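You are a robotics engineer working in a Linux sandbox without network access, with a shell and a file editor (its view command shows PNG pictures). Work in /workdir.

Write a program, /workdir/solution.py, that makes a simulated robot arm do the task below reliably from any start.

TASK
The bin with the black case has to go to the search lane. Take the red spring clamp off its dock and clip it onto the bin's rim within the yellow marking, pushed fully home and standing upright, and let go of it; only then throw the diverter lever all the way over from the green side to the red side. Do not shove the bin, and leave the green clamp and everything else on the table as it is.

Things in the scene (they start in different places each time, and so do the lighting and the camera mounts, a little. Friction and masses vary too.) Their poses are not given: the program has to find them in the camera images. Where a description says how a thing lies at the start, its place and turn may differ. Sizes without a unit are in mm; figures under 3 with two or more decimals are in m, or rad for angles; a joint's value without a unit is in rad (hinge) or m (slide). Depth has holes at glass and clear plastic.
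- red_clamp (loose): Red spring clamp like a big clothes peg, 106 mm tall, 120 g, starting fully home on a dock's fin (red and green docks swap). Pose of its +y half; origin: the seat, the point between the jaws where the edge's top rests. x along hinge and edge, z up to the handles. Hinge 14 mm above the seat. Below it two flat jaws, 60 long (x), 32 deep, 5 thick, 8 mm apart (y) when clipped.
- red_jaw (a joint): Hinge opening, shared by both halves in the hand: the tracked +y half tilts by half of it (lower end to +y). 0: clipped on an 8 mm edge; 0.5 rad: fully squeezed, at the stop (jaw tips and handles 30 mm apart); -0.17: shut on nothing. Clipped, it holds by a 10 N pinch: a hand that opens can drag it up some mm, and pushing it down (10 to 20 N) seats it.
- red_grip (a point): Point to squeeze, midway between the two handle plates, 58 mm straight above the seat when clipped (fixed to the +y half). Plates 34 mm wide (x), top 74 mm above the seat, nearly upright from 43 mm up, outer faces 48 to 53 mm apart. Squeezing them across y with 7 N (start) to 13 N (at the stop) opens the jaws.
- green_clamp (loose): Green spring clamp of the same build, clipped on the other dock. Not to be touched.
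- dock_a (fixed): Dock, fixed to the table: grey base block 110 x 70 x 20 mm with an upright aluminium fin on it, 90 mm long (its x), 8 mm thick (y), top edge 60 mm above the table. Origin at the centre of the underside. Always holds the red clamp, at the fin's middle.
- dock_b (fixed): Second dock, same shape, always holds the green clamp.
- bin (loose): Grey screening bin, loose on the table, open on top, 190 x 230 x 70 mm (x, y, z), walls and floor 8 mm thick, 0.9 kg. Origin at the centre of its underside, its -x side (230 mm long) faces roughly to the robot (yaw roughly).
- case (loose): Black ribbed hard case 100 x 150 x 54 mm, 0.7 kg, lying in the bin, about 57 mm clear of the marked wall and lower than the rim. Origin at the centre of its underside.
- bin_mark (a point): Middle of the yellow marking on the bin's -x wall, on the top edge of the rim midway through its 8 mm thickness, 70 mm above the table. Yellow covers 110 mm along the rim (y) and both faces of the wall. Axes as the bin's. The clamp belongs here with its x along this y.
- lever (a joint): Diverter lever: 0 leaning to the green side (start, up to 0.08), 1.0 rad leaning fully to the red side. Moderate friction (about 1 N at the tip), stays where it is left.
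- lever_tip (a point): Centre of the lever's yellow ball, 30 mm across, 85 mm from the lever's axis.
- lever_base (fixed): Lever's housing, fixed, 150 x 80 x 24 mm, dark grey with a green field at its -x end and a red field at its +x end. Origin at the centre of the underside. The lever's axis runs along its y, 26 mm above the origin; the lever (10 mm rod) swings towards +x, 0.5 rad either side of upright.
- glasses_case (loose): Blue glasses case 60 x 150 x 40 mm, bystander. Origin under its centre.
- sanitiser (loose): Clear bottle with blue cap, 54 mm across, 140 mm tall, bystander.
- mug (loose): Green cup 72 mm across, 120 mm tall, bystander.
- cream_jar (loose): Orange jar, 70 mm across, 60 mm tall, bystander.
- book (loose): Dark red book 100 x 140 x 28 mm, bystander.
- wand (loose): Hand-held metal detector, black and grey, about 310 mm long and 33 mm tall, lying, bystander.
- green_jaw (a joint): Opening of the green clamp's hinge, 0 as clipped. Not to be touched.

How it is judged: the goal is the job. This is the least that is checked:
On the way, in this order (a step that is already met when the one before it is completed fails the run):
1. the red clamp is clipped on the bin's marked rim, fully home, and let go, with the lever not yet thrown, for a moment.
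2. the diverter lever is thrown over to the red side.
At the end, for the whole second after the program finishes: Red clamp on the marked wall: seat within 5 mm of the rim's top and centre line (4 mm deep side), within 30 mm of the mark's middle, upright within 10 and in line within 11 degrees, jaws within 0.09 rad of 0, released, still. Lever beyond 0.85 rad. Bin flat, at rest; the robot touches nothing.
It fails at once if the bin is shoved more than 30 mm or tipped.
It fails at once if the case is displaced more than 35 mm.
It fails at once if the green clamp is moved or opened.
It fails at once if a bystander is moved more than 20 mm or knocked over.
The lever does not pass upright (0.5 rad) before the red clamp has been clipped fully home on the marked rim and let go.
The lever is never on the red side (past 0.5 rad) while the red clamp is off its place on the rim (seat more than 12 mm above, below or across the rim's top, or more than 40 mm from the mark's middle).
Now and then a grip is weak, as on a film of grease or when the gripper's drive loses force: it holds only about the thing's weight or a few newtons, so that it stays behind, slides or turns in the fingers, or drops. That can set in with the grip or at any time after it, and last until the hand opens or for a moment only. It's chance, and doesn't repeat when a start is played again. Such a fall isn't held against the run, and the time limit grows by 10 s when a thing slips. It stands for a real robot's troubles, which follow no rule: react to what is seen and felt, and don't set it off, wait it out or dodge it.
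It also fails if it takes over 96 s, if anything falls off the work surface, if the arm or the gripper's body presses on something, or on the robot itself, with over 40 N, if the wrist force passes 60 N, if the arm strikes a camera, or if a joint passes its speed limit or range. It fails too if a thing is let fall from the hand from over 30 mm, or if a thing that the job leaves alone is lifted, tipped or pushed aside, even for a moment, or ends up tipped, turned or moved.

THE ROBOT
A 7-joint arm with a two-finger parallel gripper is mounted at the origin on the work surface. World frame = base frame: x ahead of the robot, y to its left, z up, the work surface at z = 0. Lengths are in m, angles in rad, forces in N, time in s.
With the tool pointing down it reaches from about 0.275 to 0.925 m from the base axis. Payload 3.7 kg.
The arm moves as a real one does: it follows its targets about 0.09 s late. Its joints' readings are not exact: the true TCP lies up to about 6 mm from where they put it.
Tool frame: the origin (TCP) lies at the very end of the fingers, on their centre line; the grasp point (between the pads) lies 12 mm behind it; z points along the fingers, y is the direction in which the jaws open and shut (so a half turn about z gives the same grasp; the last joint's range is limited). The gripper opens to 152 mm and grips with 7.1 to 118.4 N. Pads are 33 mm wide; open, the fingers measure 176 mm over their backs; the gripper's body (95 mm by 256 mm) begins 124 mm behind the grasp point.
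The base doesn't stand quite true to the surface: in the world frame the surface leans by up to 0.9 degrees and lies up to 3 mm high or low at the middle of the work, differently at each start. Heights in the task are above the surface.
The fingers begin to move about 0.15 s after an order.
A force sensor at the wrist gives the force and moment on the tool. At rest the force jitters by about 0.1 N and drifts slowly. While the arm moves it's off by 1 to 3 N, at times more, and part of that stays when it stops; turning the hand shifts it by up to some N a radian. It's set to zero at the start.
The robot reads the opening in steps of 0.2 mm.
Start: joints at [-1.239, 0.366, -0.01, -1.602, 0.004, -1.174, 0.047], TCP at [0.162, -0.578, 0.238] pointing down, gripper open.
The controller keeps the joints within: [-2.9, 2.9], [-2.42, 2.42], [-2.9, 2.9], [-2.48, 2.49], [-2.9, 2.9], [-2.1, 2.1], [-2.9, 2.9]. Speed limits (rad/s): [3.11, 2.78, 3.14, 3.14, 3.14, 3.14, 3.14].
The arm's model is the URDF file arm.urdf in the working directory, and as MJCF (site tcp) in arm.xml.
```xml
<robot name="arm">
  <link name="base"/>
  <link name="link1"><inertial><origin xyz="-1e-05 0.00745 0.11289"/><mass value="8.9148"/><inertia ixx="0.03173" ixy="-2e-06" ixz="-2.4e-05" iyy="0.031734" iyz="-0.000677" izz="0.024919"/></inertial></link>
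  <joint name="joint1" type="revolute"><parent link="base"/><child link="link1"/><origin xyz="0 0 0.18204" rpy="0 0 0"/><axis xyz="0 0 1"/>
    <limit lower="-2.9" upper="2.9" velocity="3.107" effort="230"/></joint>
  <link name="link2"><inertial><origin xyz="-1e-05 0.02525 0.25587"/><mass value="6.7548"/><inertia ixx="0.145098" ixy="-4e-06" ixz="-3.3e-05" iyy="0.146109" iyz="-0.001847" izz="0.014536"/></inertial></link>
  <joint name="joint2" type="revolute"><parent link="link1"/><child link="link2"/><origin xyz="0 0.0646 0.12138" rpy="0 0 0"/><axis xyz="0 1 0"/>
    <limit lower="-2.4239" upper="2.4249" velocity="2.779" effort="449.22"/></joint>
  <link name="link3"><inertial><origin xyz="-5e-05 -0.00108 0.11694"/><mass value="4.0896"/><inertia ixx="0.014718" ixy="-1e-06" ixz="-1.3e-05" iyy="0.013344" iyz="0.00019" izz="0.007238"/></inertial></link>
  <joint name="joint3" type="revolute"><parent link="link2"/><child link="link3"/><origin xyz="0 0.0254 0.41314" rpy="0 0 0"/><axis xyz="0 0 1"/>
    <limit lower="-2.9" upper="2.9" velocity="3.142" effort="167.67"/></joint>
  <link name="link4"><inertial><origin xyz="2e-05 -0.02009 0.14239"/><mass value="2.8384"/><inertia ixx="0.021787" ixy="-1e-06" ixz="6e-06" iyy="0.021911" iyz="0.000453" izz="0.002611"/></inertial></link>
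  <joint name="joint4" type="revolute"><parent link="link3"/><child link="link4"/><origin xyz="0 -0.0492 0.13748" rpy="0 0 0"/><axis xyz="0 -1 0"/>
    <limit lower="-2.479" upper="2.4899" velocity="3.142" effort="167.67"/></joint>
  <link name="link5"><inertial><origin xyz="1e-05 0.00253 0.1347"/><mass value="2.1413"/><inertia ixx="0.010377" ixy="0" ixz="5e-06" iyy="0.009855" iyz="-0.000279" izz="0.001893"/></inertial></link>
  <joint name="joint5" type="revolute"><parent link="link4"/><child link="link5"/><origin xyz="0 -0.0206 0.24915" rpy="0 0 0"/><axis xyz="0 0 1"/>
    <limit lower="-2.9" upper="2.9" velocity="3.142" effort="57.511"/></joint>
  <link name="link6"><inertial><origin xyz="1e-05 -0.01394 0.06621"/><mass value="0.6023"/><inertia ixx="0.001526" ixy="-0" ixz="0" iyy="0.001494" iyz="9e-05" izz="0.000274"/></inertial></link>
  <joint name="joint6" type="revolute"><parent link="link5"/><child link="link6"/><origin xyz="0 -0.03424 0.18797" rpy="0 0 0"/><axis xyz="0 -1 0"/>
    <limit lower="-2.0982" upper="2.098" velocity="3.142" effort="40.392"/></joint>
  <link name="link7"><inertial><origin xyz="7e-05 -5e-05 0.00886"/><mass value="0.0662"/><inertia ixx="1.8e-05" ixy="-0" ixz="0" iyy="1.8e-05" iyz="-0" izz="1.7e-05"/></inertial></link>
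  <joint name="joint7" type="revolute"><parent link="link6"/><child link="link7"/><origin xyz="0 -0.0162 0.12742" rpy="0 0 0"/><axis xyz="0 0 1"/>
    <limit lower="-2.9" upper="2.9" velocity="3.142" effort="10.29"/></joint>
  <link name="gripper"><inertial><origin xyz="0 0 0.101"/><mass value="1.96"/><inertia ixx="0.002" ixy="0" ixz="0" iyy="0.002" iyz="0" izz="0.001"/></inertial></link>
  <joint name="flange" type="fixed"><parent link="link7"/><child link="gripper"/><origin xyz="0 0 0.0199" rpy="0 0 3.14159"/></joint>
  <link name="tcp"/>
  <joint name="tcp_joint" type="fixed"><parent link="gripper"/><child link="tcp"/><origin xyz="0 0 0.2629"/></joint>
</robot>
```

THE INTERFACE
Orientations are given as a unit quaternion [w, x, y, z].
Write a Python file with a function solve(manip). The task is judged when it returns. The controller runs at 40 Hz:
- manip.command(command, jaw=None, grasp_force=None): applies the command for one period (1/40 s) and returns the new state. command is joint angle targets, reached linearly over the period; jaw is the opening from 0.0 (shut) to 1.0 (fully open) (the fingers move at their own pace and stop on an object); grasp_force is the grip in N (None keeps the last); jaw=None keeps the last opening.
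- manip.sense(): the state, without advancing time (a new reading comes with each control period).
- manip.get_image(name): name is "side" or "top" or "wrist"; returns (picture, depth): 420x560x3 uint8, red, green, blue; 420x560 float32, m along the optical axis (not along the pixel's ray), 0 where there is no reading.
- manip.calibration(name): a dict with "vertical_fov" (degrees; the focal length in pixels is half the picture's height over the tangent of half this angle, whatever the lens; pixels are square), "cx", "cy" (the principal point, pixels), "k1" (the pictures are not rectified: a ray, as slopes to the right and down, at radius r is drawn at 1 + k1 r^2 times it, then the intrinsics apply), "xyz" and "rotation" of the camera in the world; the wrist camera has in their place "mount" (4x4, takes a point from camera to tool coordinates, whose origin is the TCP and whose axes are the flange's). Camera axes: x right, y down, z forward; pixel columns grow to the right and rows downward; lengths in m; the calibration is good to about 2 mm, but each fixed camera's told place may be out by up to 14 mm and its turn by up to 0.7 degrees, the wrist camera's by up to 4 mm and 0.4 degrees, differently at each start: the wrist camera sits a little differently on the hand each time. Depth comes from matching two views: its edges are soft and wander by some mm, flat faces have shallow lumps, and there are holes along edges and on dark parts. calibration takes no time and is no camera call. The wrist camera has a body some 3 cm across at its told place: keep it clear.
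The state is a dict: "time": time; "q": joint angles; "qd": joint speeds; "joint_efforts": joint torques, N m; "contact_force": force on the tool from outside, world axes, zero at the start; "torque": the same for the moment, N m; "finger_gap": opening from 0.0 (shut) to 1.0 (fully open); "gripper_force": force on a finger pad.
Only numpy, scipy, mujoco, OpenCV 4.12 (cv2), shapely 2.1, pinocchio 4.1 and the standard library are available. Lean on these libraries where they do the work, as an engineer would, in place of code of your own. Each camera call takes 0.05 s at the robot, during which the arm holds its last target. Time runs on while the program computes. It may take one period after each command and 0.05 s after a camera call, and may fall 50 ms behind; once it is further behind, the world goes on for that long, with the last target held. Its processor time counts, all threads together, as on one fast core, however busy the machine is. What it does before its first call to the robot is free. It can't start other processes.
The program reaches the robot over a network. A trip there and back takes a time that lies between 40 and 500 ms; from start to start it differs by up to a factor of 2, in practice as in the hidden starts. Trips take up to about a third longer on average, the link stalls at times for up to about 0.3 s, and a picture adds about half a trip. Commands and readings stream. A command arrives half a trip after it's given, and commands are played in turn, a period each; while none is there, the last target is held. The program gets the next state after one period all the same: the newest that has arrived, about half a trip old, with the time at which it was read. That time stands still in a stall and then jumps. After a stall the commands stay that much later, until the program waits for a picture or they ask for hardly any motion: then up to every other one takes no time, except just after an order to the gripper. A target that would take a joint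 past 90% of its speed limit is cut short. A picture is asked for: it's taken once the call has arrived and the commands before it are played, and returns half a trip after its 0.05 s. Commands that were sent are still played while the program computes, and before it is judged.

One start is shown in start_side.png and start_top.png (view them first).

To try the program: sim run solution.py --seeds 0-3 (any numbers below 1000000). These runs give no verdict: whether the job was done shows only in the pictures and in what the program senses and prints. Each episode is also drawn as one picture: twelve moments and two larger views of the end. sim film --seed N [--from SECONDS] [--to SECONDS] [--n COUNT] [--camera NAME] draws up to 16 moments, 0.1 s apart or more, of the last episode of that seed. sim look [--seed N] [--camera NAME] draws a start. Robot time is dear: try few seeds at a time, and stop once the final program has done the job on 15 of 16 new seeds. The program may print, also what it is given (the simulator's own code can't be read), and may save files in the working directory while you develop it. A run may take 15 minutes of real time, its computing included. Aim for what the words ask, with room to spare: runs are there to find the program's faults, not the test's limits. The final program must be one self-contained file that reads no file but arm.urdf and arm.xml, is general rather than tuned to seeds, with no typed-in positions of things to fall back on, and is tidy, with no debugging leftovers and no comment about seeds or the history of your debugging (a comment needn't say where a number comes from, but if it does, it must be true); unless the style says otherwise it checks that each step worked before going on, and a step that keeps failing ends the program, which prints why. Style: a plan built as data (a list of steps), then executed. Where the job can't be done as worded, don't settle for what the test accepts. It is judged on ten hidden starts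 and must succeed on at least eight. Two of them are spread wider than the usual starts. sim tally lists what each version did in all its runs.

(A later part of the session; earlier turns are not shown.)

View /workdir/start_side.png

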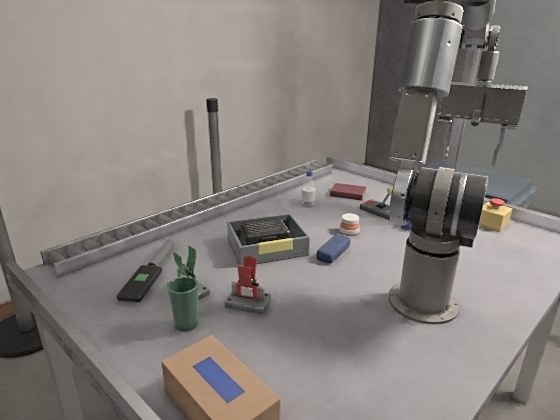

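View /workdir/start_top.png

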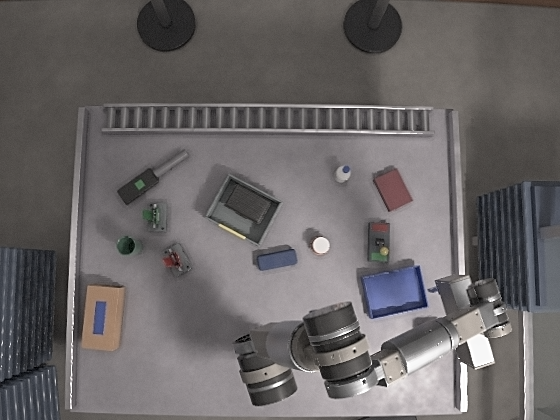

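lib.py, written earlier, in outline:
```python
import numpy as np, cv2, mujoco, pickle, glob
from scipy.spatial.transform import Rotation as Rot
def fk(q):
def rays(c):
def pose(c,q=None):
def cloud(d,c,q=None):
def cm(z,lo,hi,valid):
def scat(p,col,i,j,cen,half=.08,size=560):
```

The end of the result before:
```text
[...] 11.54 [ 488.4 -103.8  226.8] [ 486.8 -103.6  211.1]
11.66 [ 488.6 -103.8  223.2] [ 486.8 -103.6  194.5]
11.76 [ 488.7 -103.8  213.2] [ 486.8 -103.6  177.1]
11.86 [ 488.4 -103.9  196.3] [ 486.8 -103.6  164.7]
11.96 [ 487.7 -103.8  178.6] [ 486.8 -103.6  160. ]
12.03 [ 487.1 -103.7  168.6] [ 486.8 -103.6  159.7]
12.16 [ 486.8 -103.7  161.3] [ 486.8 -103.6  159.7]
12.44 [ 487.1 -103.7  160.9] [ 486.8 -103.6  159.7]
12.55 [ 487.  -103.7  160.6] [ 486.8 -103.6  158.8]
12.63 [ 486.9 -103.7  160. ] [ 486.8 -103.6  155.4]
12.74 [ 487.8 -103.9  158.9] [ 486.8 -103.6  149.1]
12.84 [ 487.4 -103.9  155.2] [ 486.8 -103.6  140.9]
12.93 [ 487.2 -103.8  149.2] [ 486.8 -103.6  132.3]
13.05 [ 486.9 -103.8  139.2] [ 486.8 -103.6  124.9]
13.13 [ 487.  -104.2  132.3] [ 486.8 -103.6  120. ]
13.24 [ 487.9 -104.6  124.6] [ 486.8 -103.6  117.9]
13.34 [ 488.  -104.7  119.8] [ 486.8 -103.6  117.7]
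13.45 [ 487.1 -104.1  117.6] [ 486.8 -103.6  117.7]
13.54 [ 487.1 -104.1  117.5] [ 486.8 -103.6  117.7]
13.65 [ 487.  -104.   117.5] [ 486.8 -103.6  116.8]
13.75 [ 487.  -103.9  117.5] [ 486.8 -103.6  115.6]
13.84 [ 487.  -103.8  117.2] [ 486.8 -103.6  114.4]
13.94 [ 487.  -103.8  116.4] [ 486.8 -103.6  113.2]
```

```bash
cd /workdir; cat > solution.py <<'E'
"""Clip the red clamp onto the bin's marked rim, then throw the diverter lever.

The top camera finds things roughly, the wrist camera measures them, and the wrist
force ends every move into contact. The job is the list PLAN at the end of the file.
Lengths are in m, angles in rad, forces in N.
"""
from collections import Counter
from dataclasses import dataclass
from typing import Callable

import cv2
import mujoco
import numpy as np
from scipy.optimize import least_squares
from scipy.spatial.transform import Rotation

PERIOD = 1 / 40
UP = np.array([0.0, 0.0, 1.0])
FLIP = np.diag([1.0, -1.0, -1.0])        # clamp axes in the tool frame, gripped from above
HALF_TURN = np.diag([-1.0, -1.0, 1.0])   # leaves the clamp, and a grasp, the same

# Arm and gripper
STROKE = 0.152
PAD_HALF_WIDTH = 0.0165
JOINT_SPEED = 1.7
JOINT_MARGIN = 0.08
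TRAVEL_HEIGHT = 0.21
GRIP_FORCE = 25.0

# Clamp. Each half is three plates: (y, z) of both ends of the mid-line, width, thickness.
HINGE = np.array([0.0, 0.0, 0.014])
PLATES = [((0.0065, -0.032), (0.0065, 0.006), 0.060, 0.005),
          ((0.0065, 0.000), (0.0220, 0.043), 0.034, 0.004),
          ((0.0220, 0.043), (0.0243, 0.074), 0.034, 0.004)]
JAW_DEPTH = 0.032
HANDLE_TOP = 0.074
CLIPPED, SQUEEZED, SHUT = 0.0, 0.5, -0.17
GRIP_HEIGHT = 0.028                      # fingertips above the seat: the pads cover the handles
CLEAR_GAP, TOUCH_GAP, SQUEEZED_GAP, PRESS_GAP = 0.076, 0.055, 0.031, 0.040
HINGE_TRAVEL = 0.007                     # squeezing drives the hinge down from the pads

# Bin and lever
RIM_HEIGHT = 0.070
MARK_LENGTH = 0.110
HOUSING = np.array([0.150, 0.080, 0.024])
LEVER_AXIS_HEIGHT, LEVER_LENGTH, LEVER_SWING = 0.026, 0.085, 0.5
BALL_RADIUS = 0.015
LEVER_GAP = 0.052


class StepFailed(Exception):
    """A step's check did not pass."""


def require(condition, reason):
    if not condition:
        raise StepFailed(reason)


# ---------------------------------------------------------------- geometry

@dataclass
class Pose:
    p: np.ndarray
    R: np.ndarray

    def __matmul__(self, other):
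        return Pose(self.p + self.R @ other.p, self.R @ other.R)

    def inverse(self):
        return Pose(-self.R.T @ self.p, self.R.T)

    def to_world(self, points):
        return points @ self.R.T + self.p

    def to_local(self, points):
        return (points - self.p) @ self.R

    def moved(self, offset):
        return Pose(self.p + offset, self.R)

    def half_turned(self):
        return Pose(self.p, self.R @ HALF_TURN)


def turn(vector):
    return Rotation.from_rotvec(vector).as_matrix()


def turn_between(start, end):
    return Rotation.from_matrix(end @ start.T).as_rotvec()


def about_x(angle):
    c, s = np.cos(angle), np.sin(angle)
    return np.array([[1, 0, 0], [0, c, -s], [0, s, c]])


def about_y(angle):
    return turn([0, angle, 0])


def about_z(angle):
    return turn([0, 0, angle])


def heading(vector):
    return np.arctan2(vector[1], vector[0])


def pointing_down(position, yaw):
    return Pose(np.array(position), about_z(yaw) @ FLIP)


def lean(axis):
    """Angle between an axis and the vertical."""
    return np.arccos(np.clip(axis[2], -1, 1))


def ease(duration):
    """Minimum-jerk progress from 0 to 1, one value for each control period."""
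    u = np.linspace(0, 1, max(2, round(duration / PERIOD)) + 1)[1:]
    return u ** 3 * (10 - 15 * u + 6 * u * u)


def flat_distance(points, centre):
    return np.linalg.norm(points[..., :2] - centre[:2], axis=-1)


def main_axis(points):
    """Direction, and spread along and across it, of points seen from above."""
    variance, axes = np.linalg.eigh(np.cov(points[:, :2].T))
    return np.append(axes[:, 1], 0), *np.sqrt(np.abs(variance[::-1]))


# ---------------------------------------------------------------- arm

class Arm:
    def __init__(self, manip):
        self.model = mujoco.MjModel.from_xml_path("arm.xml")
        self.data = mujoco.MjData(self.model)
        self.manip = manip
        self.state = manip.sense()
        self.target = self.state["q"].copy()
        self.posture = self.target.copy()

    @property
    def pose(self):
        return self.forward(self.state["q"])

    @property
    def aim(self):
        return self.forward(self.target)

    @property
    def gap(self):
        return self.state["finger_gap"] * STROKE

    def forward(self, q):
        self.data.qpos[:] = q
        mujoco.mj_kinematics(self.model, self.data)
        return Pose(self.data.site_xpos[0].copy(), self.data.site_xmat[0].reshape(3, 3).copy())

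    def inverse(self, pose, seed):
        """Joint angles for a tool pose near `seed`, the third joint held; None if out of range."""
        q, jacobian = seed.copy(), np.zeros((6, 7))
        for _ in range(60):
            now = self.forward(q)
            error = np.r_[pose.p - now.p, turn_between(now.R, pose.R)]
            if np.abs(error).max() < 2e-5:
                return q if np.all(np.abs(q) < self.model.jnt_range[:, 1] - JOINT_MARGIN) else None
            mujoco.mj_comPos(self.model, self.data)
            mujoco.mj_jacSite(self.model, self.data, jacobian[:3], jacobian[3:], 0)
            jacobian[:, 2] = 0
            change = jacobian.T @ np.linalg.solve(jacobian @ jacobian.T + 1e-4 * np.eye(6), error)
            q += change * min(1, 0.4 / np.abs(change).max())
        return None

    def joints_for(self, pose):
        """Joint angles for a far pose, in the elbow-up posture the arm starts in."""
        seed = self.posture.copy()
        seed[0] = heading(pose.p)
        seed[6] = (seed[0] - np.pi / 2 - heading(pose.R[:, 1] * -1) + 2 * np.pi) % (2 * np.pi) - np.pi
        return self.inverse(pose, seed)

    def nearest(self, poses):
        """The one of several equivalent tool poses that takes the least joint motion."""
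        def effort(pose):
            q = self.joints_for(pose)
            return np.inf if q is None else np.abs(q - self.target).max() + 4 * max(0, abs(q[6]) - 2.2)
        return min(poses, key=effort)

    def send(self, q=None, gap=None, force=None):
        if q is not None:
            self.target = q
        jaw = None if gap is None else gap / STROKE
        self.state = self.manip.command(self.target, jaw=jaw, grasp_force=force)

    def send_pose(self, pose, gap=None):
        q = self.inverse(pose, self.target)
        require(q is not None and np.abs(q - self.target).max() < 2.6 * PERIOD, "the arm cannot follow the path")
        self.send(q, gap)

    def wait(self, duration):
        for _ in range(round(duration / PERIOD)):
            self.send()

    def settle(self):
        """Wait until the readings show the arm at rest on its target."""
        quiet = 0
        for _ in range(50):
            self.send()
            there = np.abs(self.state["q"] - self.target).max() < 0.008
            quiet = quiet + 1 if there and np.abs(self.state["qd"]).max() < 0.012 else 0
            if quiet == 4:
                return

    def set_gap(self, gap, force=None):
        """Order an opening and wait until the fingers have reached it or stopped."""
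        self.send(gap=gap, force=force)
        ordered = moved = self.state["time"]
        last = self.gap
        while abs(self.gap - gap) > 0.001 and self.state["time"] < ordered + 2.5:
            self.send()
            if abs(self.gap - last) > 0.0005:
                last, moved = self.gap, self.state["time"]
            if self.state["time"] > max(ordered + 0.7, moved + 0.2):
                return

    def swing(self, pose, speed=JOINT_SPEED):
        """Move in joint space."""
        start, goal = self.target, self.joints_for(pose)
        require(goal is not None, "the place is out of reach")
        for u in ease(max(0.6, 1.875 * np.abs(goal - start).max() / speed)):
            self.send(start + u * (goal - start))

    def line(self, pose, speed=0.2, max_force=None):
        """Move straight. Returns False, drawing back, if more than `max_force` resists."""
        start, rest = self.aim, self.state["contact_force"]
        shift, twist = pose.p - start.p, turn_between(start.R, pose.R)
        duration = 1.875 * max(np.linalg.norm(shift) / speed, np.linalg.norm(twist) / 1.2)
        for u in ease(max(0.35, duration)):
            self.send_pose(Pose(start.p + u * shift, turn(u * twist) @ start.R))
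            if max_force and np.linalg.norm(self.state["contact_force"] - rest) > max_force:
                self.draw_back()
                return False
        return True

    def draw_back(self):
        """Bring the target back to where the arm is, so that it stops pushing."""
        start, goal = self.target, self.state["q"]
        for u in (1 / 3, 2 / 3, 1):
            self.send(start + u * (goal - start))

    def travel(self, pose, height):
        """Rise to `height`, swing over to `pose`, and come to rest there."""
        if self.aim.p[2] < height - 0.005:
            self.line(self.aim.moved((height - self.aim.p[2]) * UP), speed=0.3)
        self.swing(pose.moved(max(0, height - pose.p[2]) * UP))
        if pose.p[2] < height - 0.001:
            self.line(pose, speed=0.25)
        self.settle()

    def feel(self, direction, reach, force, speed=0.006):
        """Creep until `force` resists. Returns whether it did within `reach`."""
        self.settle()
        start, origin, rest = self.aim, self.pose.p, self.state["contact_force"]
        ordered = 0.0
        for _ in range(round((reach / speed + 2) / PERIOD)):
            done = (self.pose.p - origin) @ direction
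            if (rest - self.state["contact_force"]) @ direction > force:
                self.send_pose(start.moved(min(ordered, done + 0.0005) * direction))
                self.wait(0.15)
                return True
            if done > reach:
                break
            # Limiting the target's lead limits the force when readings come late.
            ordered = max(ordered, min(ordered + speed * PERIOD, done + 0.001 + 0.2 * speed))
            self.send_pose(start.moved(ordered * direction))
        return False

    def work_fingers(self, start_gap, end_gap, rise, duration):
        """Move the fingers slowly while the hand rises by `rise`."""
        start = self.aim
        count, delay = round(duration / PERIOD), round(0.08 / PERIOD)
        for i in range(1, count + delay + 1):
            gap = start_gap + (end_gap - start_gap) * min(1, i / count)
            self.send_pose(start.moved(rise * max(0, i - delay) / count * UP), gap)


# ---------------------------------------------------------------- vision

class Camera:
    def __init__(self, manip, name):
        self.manip, self.name = manip, name
        told = manip.calibration(name)
        focal = 210 / np.tan(np.radians(told["vertical_fov"]) / 2)
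        columns, rows = np.meshgrid(np.arange(560), np.arange(420))
        drawn = np.dstack([columns - told["cx"], rows - told["cy"]]) / focal
        slopes = drawn
        for _ in range(4):
            slopes = drawn / (1 + told["k1"] * (slopes ** 2).sum(2, keepdims=True))
        self.rays = np.dstack([slopes, np.ones((420, 560))])
        if "mount" in told:
            self.mount = Pose(told["mount"][:3, 3].copy(), told["mount"][:3, :3])
        else:
            self.mount = Pose(told["xyz"], Rotation.from_quat(np.roll(told["rotation"], -1)).as_matrix())

    def capture(self):
        """Picture, points in the frame the camera is mounted in, and where they are valid."""
        picture, depth = self.manip.get_image(self.name)
        return picture, self.mount.to_world(self.rays * depth[..., None]), depth > 0


class View:
    """One picture as world points, with heights above the table and colour masks."""

    def __init__(self, picture, points, valid, eye):
        self.points, self.valid, self.eye = points, valid, eye
        sample = valid[::5, ::5] & (np.abs(points[::5, ::5, 2]) < 0.035)
        require(sample.sum() > 200, "the table is not in view")
        low, colours = points[::5, ::5][sample], picture[::5, ::5][sample]
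        basis = np.c_[low[:, :2], np.ones(len(low))]
        self.plane = np.array([0, 0, np.median(low[:, 2])])
        for band in (0.015, 0.008, 0.005, 0.003):
            on_table = np.abs(basis @ self.plane - low[:, 2]) < band
            self.plane = np.linalg.lstsq(basis[on_table], low[on_table, 2], rcond=None)[0]
        self.height = points[..., 2] - self.table(points)

        grey = np.median(colours[on_table], axis=0)
        r, g, b = cv2.split(picture.astype(np.float32) * (grey.mean() / grey).astype(np.float32) + 4)
        self.red = valid & (np.maximum(g, b) < 0.70 * r) & (g - b < 0.13 * r)
        self.yellow = valid & (np.minimum(r, g) - b > 0.13 * r) & (g > 0.78 * r) & (g < 1.08 * r) & (r > 60)
        self.green = valid & (np.maximum(r, b) < 0.87 * g)

    def table(self, points):
        return points[..., :2] @ self.plane[:2] + self.plane[2]

    def at_height(self, point, height):
        return np.append(point[:2], self.table(point) + height)

    def blobs(self, mask, least):
        """The points of each connected patch of a mask."""
        count, labels = cv2.connectedComponents(cv2.dilate(mask.astype(np.uint8), np.ones((3, 3))))
        labels, points = labels[mask], self.points[mask]
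        return [points[labels == i] for i in np.flatnonzero(np.bincount(labels, minlength=count) >= least)]

    def count_near(self, mask, centre, radius):
        return np.count_nonzero(flat_distance(self.points[mask], centre) < radius)


@dataclass
class Clamp:
    pose: Pose
    opening: float
    match: float = 0.0


def clamp_plates(opening):
    """Centres, axes and half sizes of the clamp's six plates."""
    tilt, plates = about_x(opening / 2), []
    for (y0, z0), (y1, z1), width, thickness in PLATES:
        centre = tilt @ (np.array([0, y0 + y1, z0 + z1]) / 2 - HINGE) + HINGE
        axes = tilt @ about_x(-np.arctan2(y1 - y0, z1 - z0))
        half_size = np.array([width, thickness, np.hypot(y1 - y0, z1 - z0)]) / 2
        plates += [(centre, axes, half_size), (HALF_TURN @ centre, HALF_TURN @ axes, half_size)]
    return map(np.array, zip(*plates))


def clamp_distance(clamp, points, eye):
    """Distance from each point to the nearest face of the clamp that is turned to the eye."""
    centres, axes, half_sizes = clamp_plates(clamp.opening)
    local = (clamp.pose.to_local(points) - centres[:, None]) @ axes
    facing = np.sign(np.einsum("pi,pij->pj", clamp.pose.to_local(eye) - centres, axes))
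    beyond = np.maximum(np.abs(local) - half_sizes[:, None], 0) ** 2
    squared = beyond.sum(2, keepdims=True) - beyond + (local - (facing * half_sizes)[:, None]) ** 2
    return np.sqrt(squared.min(axis=(0, 2)) + 1e-8)


def thinned(points, count):
    return points[np.linspace(0, len(points) - 1, min(count, len(points))).astype(int)]


def refine_clamp(guess, points, eye, scale, steps):
    def varied(x):
        return Clamp(Pose(guess.pose.p + x[:3], turn(x[3:6]) @ guess.pose.R), guess.opening + x[6])

    def residuals(x):
        return np.append(clamp_distance(varied(x), points, eye), 0.01 * x[6])

    clamp = varied(least_squares(residuals, np.zeros(7), loss="cauchy", f_scale=scale, max_nfev=steps,
                                 x_scale=[1, 1, 1, 20, 20, 20, 20], xtol=1e-4, ftol=1e-3).x)
    clamp.match = np.mean(np.exp(-(clamp_distance(clamp, points, eye) / 0.002) ** 2))
    return clamp


def fit_clamp(points, eye, guesses):
    """Fit the clamp's shape to red points, starting from each guess; None if it does not fit."""
    if len(points) < 250:
        return None
    rough = [refine_clamp(guess, thinned(points, 150), eye, 0.003, 10) for guess in guesses]
    rough.sort(key=lambda clamp: -clamp.match)
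    fine = [refine_clamp(clamp, thinned(points, 500), eye, 0.001, 15) for clamp in rough[:2]]
    best = max(fine, key=lambda clamp: clamp.match)
    return best if best.match > 0.55 else None


def fit_ball(view, near):
    points = view.points[view.yellow & (view.height > 0.08)]
    points = points[flat_distance(points, near) < 0.06]
    require(len(points) > 100, "the lever's ball is not in view")
    start = np.median(points, axis=0) - 0.7 * BALL_RADIUS * UP
    return least_squares(lambda centre: np.linalg.norm(points - centre, axis=1) - BALL_RADIUS,
                         start, loss="cauchy", f_scale=0.001).x


def fit_housing(view, ball):
    """Pose of the lever's housing, given the ball on its green side."""
    nearby = view.valid & (flat_distance(view.points, ball) < 0.14) & (view.height < 0.03)
    points, height = view.points[nearby][::3], view.height[nearby][::3]
    on_top, is_red = np.abs(height - HOUSING[2]) < 0.003, view.red[nearby][::3]
    weight = on_top * (1.0 + is_red) - 3.0 * (height < 0.008)

    def guess(yaw):
        return Pose(ball, about_z(yaw)) @ Pose(np.array([0.46 * LEVER_LENGTH, 0, 0]), np.eye(3))

    def inside(pose, margin):
        return np.all(np.abs(pose.to_local(points)[:, :2]) < HOUSING[:2] / 2 + margin, axis=1)

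    rough = max(map(guess, np.radians(np.arange(0, 360, 3))), key=lambda pose: weight[inside(pose, 0)].sum())
    top = rough.to_local(points[on_top & inside(rough, 0.007)])
    require(len(top) > 200 and np.sum(is_red & inside(rough, 0)) > 30, "the lever's housing is not in view")
    centre, size, degrees = cv2.minAreaRect(top[:, :2].astype(np.float32))
    require(np.allclose(sorted(size)[::-1], HOUSING[:2], atol=0.015), "the lever's housing has the wrong size")
    housing = rough @ Pose(np.append(centre, 0), about_z(np.radians((degrees + 45) % 90 - 45)))
    return Pose(view.at_height(housing.p, 0), housing.R)


# ---------------------------------------------------------------- the job

class Job:
    """The robot, what is known about the scene, and the steps that PLAN is made of."""

    def __init__(self, manip):
        self.arm = Arm(manip)
        self.top, self.wrist = Camera(manip, "top"), Camera(manip, "wrist")
        self.overview = None    # top view of the table
        self.mark = None        # pose of a clamp that is fully home in the middle of the marking
        self.clamp_at = None    # rough place of the red clamp
        self.clamp = None       # the clamp as last measured, out of the hand
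        self.held = None        # the clamp's pose in the tool frame
        self.ball = None
        self.housing = None

    # ---- looking

    def look_from_above(self):
        return View(*self.top.capture(), self.top.mount.p)

    def look(self):
        """Wrist view, with the fingers and what they mirror left out."""
        picture, points, valid = self.wrist.capture()
        self.arm.send()
        x, y, z = np.moveaxis(points, 2, 0)
        fingers = (np.abs(y) > self.arm.gap / 2 - 0.001) & (np.abs(x) < 0.025) & (z < 0.003)
        tool = self.arm.pose
        return View(picture, tool.to_world(points), valid & ~fingers & (z > -0.1), tool.to_world(self.wrist.mount.p))

    def hover(self, point, yaw, height=TRAVEL_HEIGHT):
        pose = pointing_down(self.overview.at_height(point, height), yaw)
        self.arm.travel(self.arm.nearest([pose, pose.half_turned()]), self.overview.table(point) + TRAVEL_HEIGHT)

    def see_clamp(self, view, guesses):
        points = view.points[view.red]
        points = points[np.linalg.norm(points - guesses[0].pose.to_world(1.5 * HINGE), axis=1) < 0.08]
        return fit_clamp(points, view.eye, guesses)

    def see_held_clamp(self, view):
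        """Measure how the clamp sits in the hand, allowing for its having slid or turned."""
        require(self.arm.gap > 0.015, "the clamp has left the hand")
        tool = self.arm.pose
        slips = [Pose(np.zeros(3), np.eye(3)), Pose(0.01 * UP, np.eye(3)), Pose(-0.008 * UP, np.eye(3))]
        pivot = Pose(-0.02 * UP, np.eye(3))
        slips += [pivot @ Pose(np.zeros(3), about_y(angle)) @ pivot.inverse() for angle in (-0.4, 0.4)]
        clamp = self.see_clamp(view, [Clamp(tool @ slip @ self.held, SQUEEZED) for slip in slips])
        require(clamp, "the clamp is not seen in the hand")
        held = tool.inverse() @ clamp.pose
        require(np.linalg.norm(held.to_world(np.array([0, 0, 0.048])) - pivot.p) < 0.035,
                "the clamp has stayed behind")
        self.held = held
        require(abs(self.arm.gap - SQUEEZED_GAP) < 0.005, "the clamp's jaws are not held open")
        print(f"  in hand: {(held.p * 1000).round(1)} {np.degrees(turn_between(FLIP, held.R)).round(1)} {clamp.opening:.2f} {clamp.match:.2f}")

    def see_rim(self, view):
        """Correct the marking's place across the rim, its height and its direction."""
        points = view.points[view.valid & ~view.red & (np.abs(view.height - RIM_HEIGHT) < 0.004)]
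        local = self.mark.to_local(points)
        local = local[(np.abs(local[:, 0]) < 0.1) & (np.abs(local[:, 1]) < 0.012)]
        require(len(local) > 150 and np.ptp(local[:, 0]) > 0.05, "the rim is not in view")
        offset, slope = least_squares(lambda line: np.append(line[0] + line[1] * local[:, 0] - local[:, 1], 0.5 * line[1]),
                                      [0, 0], loss="soft_l1", f_scale=0.004).x
        centre = self.mark.to_world(np.array([0, offset, 0]))
        self.mark = Pose(view.at_height(centre, RIM_HEIGHT), self.mark.R @ about_z(slope))
        print(f"  rim: {offset * 1000:.1f} {np.degrees(slope):.1f} dz {np.median(local[:, 2]) * 1000:.1f}")

    def misfit(self, clamp):
        """The clamp's offset (along, across, above) from the marking, its lean and its skew."""
        skew = np.arcsin(abs(clamp.pose.R[:, 0] @ self.mark.R[:, 1]))
        return *self.mark.to_local(clamp.pose.p), lean(clamp.pose.R[:, 2]), skew

    def on_marking(self, clamp, above, tilt):
        along, across, height, leaning, skew = self.misfit(clamp)
        print(f"  misfit {along * 1000:.1f} {across * 1000:.1f} {height * 1000:.1f} lean {np.degrees(leaning):.1f} skew {np.degrees(skew):.1f} open {clamp.opening:.2f} match {clamp.match:.2f}")
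        return abs(along) < 0.02 and abs(across) < 0.004 and -0.004 < height < above and max(leaning, skew) < tilt

    def lever_angle(self):
        x, _, z = self.housing.to_local(self.ball)
        return LEVER_SWING + np.arctan2(x, z - LEVER_AXIS_HEIGHT)

    # ---- steps: finding things

    def survey(self):
        self.arm.send(gap=CLEAR_GAP, force=GRIP_FORCE)
        view = self.overview = self.look_from_above()
        on_table = (view.height > -0.01) & (view.height < 0.16)
        marks, balls, clamps = [], [], []
        for blob in view.blobs(view.yellow & on_table, 12):
            centre, (axis, length, width) = np.median(blob, axis=0), main_axis(blob)
            top = np.percentile(blob[:, 2], 85) - view.table(centre)
            if width < 0.013 and 0.02 < length < 0.042 and 0.035 < top < 0.09:
                marks.append((len(blob), Pose(view.at_height(centre, RIM_HEIGHT), about_z(heading(axis)))))
            elif length < 0.018 and top > 0.08:
                balls.append((min(view.count_near(field, centre, 0.13) for field in (view.red, view.green)), centre))
        for blob in view.blobs(view.red & on_table & (view.height > 0.05), 15):
            centre = np.median(blob, axis=0)
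            if view.count_near(view.yellow, centre, 0.05) < len(blob) / 2:
                clamps.append((len(blob), centre))
        require(marks, "the yellow marking is not in the top view")
        require(balls, "the lever is not in the top view")
        require(clamps, "the red clamp is not in the top view")
        self.mark, self.ball, self.clamp_at = (max(found, key=lambda f: f[0])[1] for found in (marks, balls, clamps))

    def centre_camera(self):
        """Correct the wrist camera's told place: the two pads lie evenly about the tool's axis."""
        self.arm.set_gap(CLEAR_GAP)
        _, points, valid = self.wrist.capture()
        x, y, z = points[valid].T
        y = y[(np.abs(x) < 0.01) & (np.abs(z + 0.027) < 0.01) & (np.abs(np.abs(y) - CLEAR_GAP / 2) < 0.01)]
        require(min(np.sum(y > 0), np.sum(y < 0)) > 30, "the finger pads are not in view")
        self.wrist.mount.p[1] -= (np.median(y[y > 0]) + np.median(y[y < 0])) / 2

    def locate_marking(self):
        self.hover(self.mark.p, heading(self.mark.R[:, 0]))
        view = self.look()
        points = view.points[view.yellow & (np.abs(view.height - RIM_HEIGHT) < 0.005)]
        points = points[flat_distance(points, self.mark.p) < MARK_LENGTH]
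        require(len(points) > 200, "the marking is not in the wrist view")
        axis = main_axis(points)[0]
        centre = points.mean(axis=0)
        ends = np.percentile((points - centre) @ axis, [1, 99])
        self.mark = Pose(view.at_height(centre + ends.mean() * axis, RIM_HEIGHT), about_z(heading(axis)))
        require(abs(np.ptp(ends) - MARK_LENGTH) < 0.015, "the marking is only partly in view")
        self.see_rim(view)

    def locate_clamp(self):
        self.hover(self.clamp_at, heading(self.clamp_at))
        view = self.look()
        points = view.points[view.red & (view.height > 0.05) & (flat_distance(view.points, self.clamp_at) < 0.07)]
        require(len(points) > 250, "the red clamp is not in the wrist view")
        handles = points[points[:, 2] > np.percentile(points[:, 2], 98) - 0.02]
        seat = np.append(handles.mean(axis=0)[:2], np.percentile(points[:, 2], 98) - HANDLE_TOP)
        guesses = [Clamp(Pose(seat, about_z(yaw)), CLIPPED) for yaw in np.arange(6) * np.pi / 6]
        self.clamp = fit_clamp(points, view.eye, guesses)
        require(self.clamp, "the red thing does not have the clamp's shape")
        print(f"  clamp {self.clamp.pose.p.round(4)} lean {np.degrees(lean(self.clamp.pose.R[:, 2])):.1f} {self.clamp.opening:.2f} {self.clamp.match:.2f}")

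    # ---- steps: moving the clamp

    def grasp_pose(self):
        """The tool pose on the clamp's handles that is nearest to the present one."""
        grasp = self.clamp.pose @ Pose(GRIP_HEIGHT * UP, FLIP)
        return self.arm.nearest([grasp, grasp.half_turned()])

    def reach_clamp(self):
        grasp = self.grasp_pose()
        self.arm.swing(grasp.moved(-0.065 * grasp.R[:, 2]))
        self.arm.settle()
        clamp = self.see_clamp(self.look(), [self.clamp])
        require(clamp, "the clamp is not under the hand")
        self.clamp = clamp
        require(self.arm.line(self.grasp_pose(), speed=0.13, max_force=10), "the fingers met something")
        self.arm.settle()

    def squeeze(self):
        self.held = Pose(np.array([0, 0, GRIP_HEIGHT]), FLIP)
        self.arm.work_fingers(TOUCH_GAP + 0.006, SQUEEZED_GAP - 0.002, HINGE_TRAVEL, 1.0)
        self.arm.set_gap(0.0)
        require(abs(self.arm.gap - SQUEEZED_GAP) < 0.005, f"the fingers stopped {self.arm.gap * 1000:.0f} mm apart")

    def lift(self):
        clear = self.arm.aim.moved((JAW_DEPTH + 0.012) * UP)
        require(self.arm.line(clear, speed=0.1, max_force=15), "the clamp is caught")
        self.arm.settle()
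        self.see_held_clamp(self.look())

    def tool_for(self, seat):
        """The tool pose that puts the held clamp at `seat`, either way round."""
        return self.arm.nearest([pose @ self.held.inverse() for pose in (seat, seat.half_turned())])

    def carry(self):
        above = self.tool_for(self.mark.moved((JAW_DEPTH + 0.015) * UP))
        self.arm.travel(above, self.mark.p[2] - RIM_HEIGHT + TRAVEL_HEIGHT + 0.01)
        require(self.arm.gap > 0.015, "the clamp has left the hand")

    def lower_onto_rim(self):
        view = self.look()
        self.see_held_clamp(view)
        self.see_rim(view)
        self.arm.line(self.tool_for(self.mark.moved((JAW_DEPTH + 0.008) * UP)), speed=0.08)
        self.arm.settle()
        require(self.arm.line(self.tool_for(self.mark.moved(0.004 * UP)), speed=0.06, max_force=8),
                "the jaws met something")
        self.arm.feel(-UP, 0.009, force=4)
        self.clamp = Clamp(self.arm.pose @ self.held, SQUEEZED)

    def release(self):
        self.arm.work_fingers(SQUEEZED_GAP, TOUCH_GAP, -0.6 * HINGE_TRAVEL, 0.8)
        self.arm.set_gap(CLEAR_GAP)
        require(self.arm.gap > CLEAR_GAP - 0.005, "the hand did not open")
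        self.clamp_at = self.mark.p
        self.arm.line(self.arm.aim.moved((HANDLE_TOP - GRIP_HEIGHT + 0.02) * UP), speed=0.15)
        self.measure_clipped()
        require(self.on_marking(self.clamp, above=0.015, tilt=0.2), "the clamp is not on the marked rim")

    def measure_clipped(self):
        self.arm.settle()
        view = self.look()
        clamp = self.see_clamp(view, [Clamp(self.clamp.pose, CLIPPED), Clamp(self.mark.moved(0.01 * UP), CLIPPED)])
        require(clamp, "the clamp is not seen on the rim")
        self.clamp = clamp
        self.see_rim(view)

    def press_home(self):
        """Push on the handles' tops with both fingertips."""
        tops = pointing_down(self.clamp.pose.to_world(HANDLE_TOP * UP), heading(self.clamp.pose.R[:, 0]))
        tops = self.arm.nearest([tops, tops.half_turned()])
        self.arm.line(tops.moved(0.012 * UP))
        self.arm.set_gap(PRESS_GAP)
        self.arm.line(tops.moved(0.007 * UP))
        pressed = self.arm.feel(-UP, 0.014 + max(0, self.misfit(self.clamp)[2]), force=16)
        self.arm.line(tops.moved(0.025 * UP), speed=0.1)
        self.arm.set_gap(CLEAR_GAP)
        require(pressed, "the fingertips missed the handles")

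    def inspect_clamp(self):
        self.measure_clipped()
        require(self.on_marking(self.clamp, above=0.0025, tilt=0.09) and abs(self.clamp.opening) < 0.08,
                "the clamp is not fully home and upright")

    def let_go(self):
        self.arm.set_gap(CLEAR_GAP)

    # ---- steps: the lever

    def locate_lever(self):
        self.hover(self.ball, heading(self.ball) + np.pi / 2)
        view = self.look()
        self.ball = fit_ball(view, self.ball)
        self.housing = self.housing or fit_housing(view, self.ball)
        print(f"  lever {self.lever_angle():.3f} {self.housing.to_local(self.ball).round(4)}")

    def throw_lever(self):
        """Set the open fingers either side of the ball and push it to the stop with one pad."""
        forward = self.housing.R[:, 0]
        level = LEVER_AXIS_HEIGHT + LEVER_LENGTH * np.cos(LEVER_SWING) - 0.011
        start = pointing_down(np.append(self.ball[:2], self.housing.p[2] + level), heading(forward) + np.pi / 2)
        start = self.arm.nearest([start, start.half_turned()])
        slack = LEVER_GAP / 2 - BALL_RADIUS
        stop = self.housing.to_world(np.array([LEVER_LENGTH * np.sin(LEVER_SWING) + slack, 0, level]))
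        self.arm.send(gap=LEVER_GAP)
        self.arm.swing(start.moved(0.06 * UP))
        self.arm.settle()
        require(self.arm.line(start, speed=0.1, max_force=10), "the fingers met something")
        self.arm.settle()
        self.arm.line(Pose(stop - 0.008 * forward, start.R), speed=0.09, max_force=12)
        self.arm.feel(forward, 0.016, force=5, speed=0.008)
        self.arm.line(self.arm.aim.moved(-slack * forward), speed=0.05)
        self.arm.send(gap=CLEAR_GAP)
        self.ball = stop - slack * forward

    def inspect_lever(self):
        self.arm.line(self.arm.aim.moved(0.1 * UP))
        self.arm.settle()
        self.ball = fit_ball(self.look(), self.ball)
        print(f"  lever {self.lever_angle():.3f} {self.housing.to_local(self.ball).round(4)}")
        require(self.lever_angle() > 2 * LEVER_SWING - 0.07, "the lever is not all the way over")


# ---------------------------------------------------------------- the plan

@dataclass(frozen=True)
class Step:
    name: str
    action: Callable
    retry_from: str = ""    # where to go on after a failure; the step itself if empty
    tries: int = 3


PLAN = [
    Step("survey the table", Job.survey),
    Step("centre the wrist camera", Job.centre_camera),
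    Step("locate the marking", Job.locate_marking),
    Step("locate the clamp", Job.locate_clamp),
    Step("reach for the clamp", Job.reach_clamp, "locate the clamp"),
    Step("squeeze the handles", Job.squeeze, tries=1),
    Step("lift the clamp", Job.lift, tries=1),
    Step("carry it to the bin", Job.carry, tries=1),
    Step("lower it onto the rim", Job.lower_onto_rim, tries=1),
    Step("let it clip on", Job.release, tries=1),
    Step("press it home", Job.press_home, tries=1),
    Step("inspect the clamp", Job.inspect_clamp, tries=1),
    Step("locate the lever", Job.locate_lever),
    Step("throw the lever", Job.throw_lever, "locate the lever"),
    Step("inspect the lever", Job.inspect_lever, "locate the lever"),
]


def solve(manip):
    job = Job(manip)
    names = [step.name for step in PLAN]
    failures, index = Counter(), 0
    while index < len(PLAN):
        step = PLAN[index]
        print(f"{job.arm.state['time']:5.1f} s  {step.name}")
        try:
            step.action(job)
            index += 1
        except StepFailed as reason:
            failures[step.name] += 1
            print(f"         failed: {reason}")
            if failures[step.name] >= step.tries:
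                print(f"Stopped: could not {step.name}: {reason}.")
                return
            index = names.index(step.retry_from or step.name)
    print("Done: the clamp is home on the marked rim and the lever is on the red side.")
E
cat > tail.py <<'E'


import pickle as _pk, time as _tm
class _Rec:
    def __init__(s,m): s.m=m; s.shots=[]; s.log=[]; s.pend=None
    def sense(s): return s.m.sense()
    def calibration(s,n): return s.m.calibration(n)
    def command(s,q,jaw=None,grasp_force=None):
        st=s.m.command(q,jaw=jaw,grasp_force=grasp_force); s.log.append(dict(st,cmd=np.array(q))); return st
    def get_image(s,n):
        im=s.m.get_image(n); s.shots.append((n,n,im,s.m.calibration(n),s.m.sense())); return im
_solve=solve
def solve(m):
    r=_Rec(m); name='d/r_%d.pk'%(_tm.time()*100%1e7); print(name)
    try: _solve(r)
    finally: _pk.dump((r.shots,r.log),open(name,'wb'))
E
cat > t5.py <<'E'
from lib import *
import solution as S
class Fake:
    def __init__(s,o): s.o=o
    def sense(s): return s.o['s']
    def command(s,*a,**k): return s.o['s']
    def calibration(s,n): return s.o[n][1]
    def get_image(s,n): return s.o[n][0]
for f in sorted(glob.glob('d/p0*')):
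    j=S.Job(Fake(pickle.load(open(f,'rb')))); j.survey(); print(j.mark.p.round(3),j.ball.round(3),j.clamp_at.round(3))
a=j.arm
for y in np.arange(-3,3.1,.5):
    q=a.joints_for(S.pointing_down([.5,.2,.2],y)); print(y,None if q is None else q.round(2))
E
python t5.py
```

```text
[ 0.454 -0.003  0.071] [ 0.372 -0.247  0.096] [0.662 0.234 0.086]
[ 0.479 -0.076  0.068] [ 0.538 -0.36   0.082] [0.446 0.378 0.079]
[ 0.532 -0.016  0.077] [ 0.475 -0.265  0.095] [0.406 0.219 0.09 ]
[ 0.531 -0.016  0.081] [ 0.405 -0.414  0.102] [0.339 0.317 0.093]
-3.0 None
-2.5 None
-2.0 [ 0.44  0.3  -0.01 -1.8   0.   -1.04  2.43]
-1.5 [ 0.44  0.3  -0.01 -1.8   0.   -1.04  1.93]
-1.0 [ 0.44  0.3  -0.01 -1.8   0.   -1.04  1.43]
-0.5 [ 0.44  0.3  -0.01 -1.8   0.   -1.04  0.93]
0.0 [ 0.44  0.3  -0.01 -1.8   0.   -1.04  0.43]
0.5 [ 0.44  0.3  -0.01 -1.8   0.   -1.04 -0.07]
1.0 [ 0.44  0.3  -0.01 -1.8   0.   -1.04 -0.57]
1.5 [ 0.44  0.3  -0.01 -1.8   0.   -1.04 -1.07]
2.0 [ 0.44  0.3  -0.01 -1.8   0.   -1.04 -1.57]
2.5 [ 0.44  0.3  -0.01 -1.8   0.   -1.04 -2.07]
3.0 [ 0.44  0.3  -0.01 -1.8   0.   -1.04 -2.57]
```

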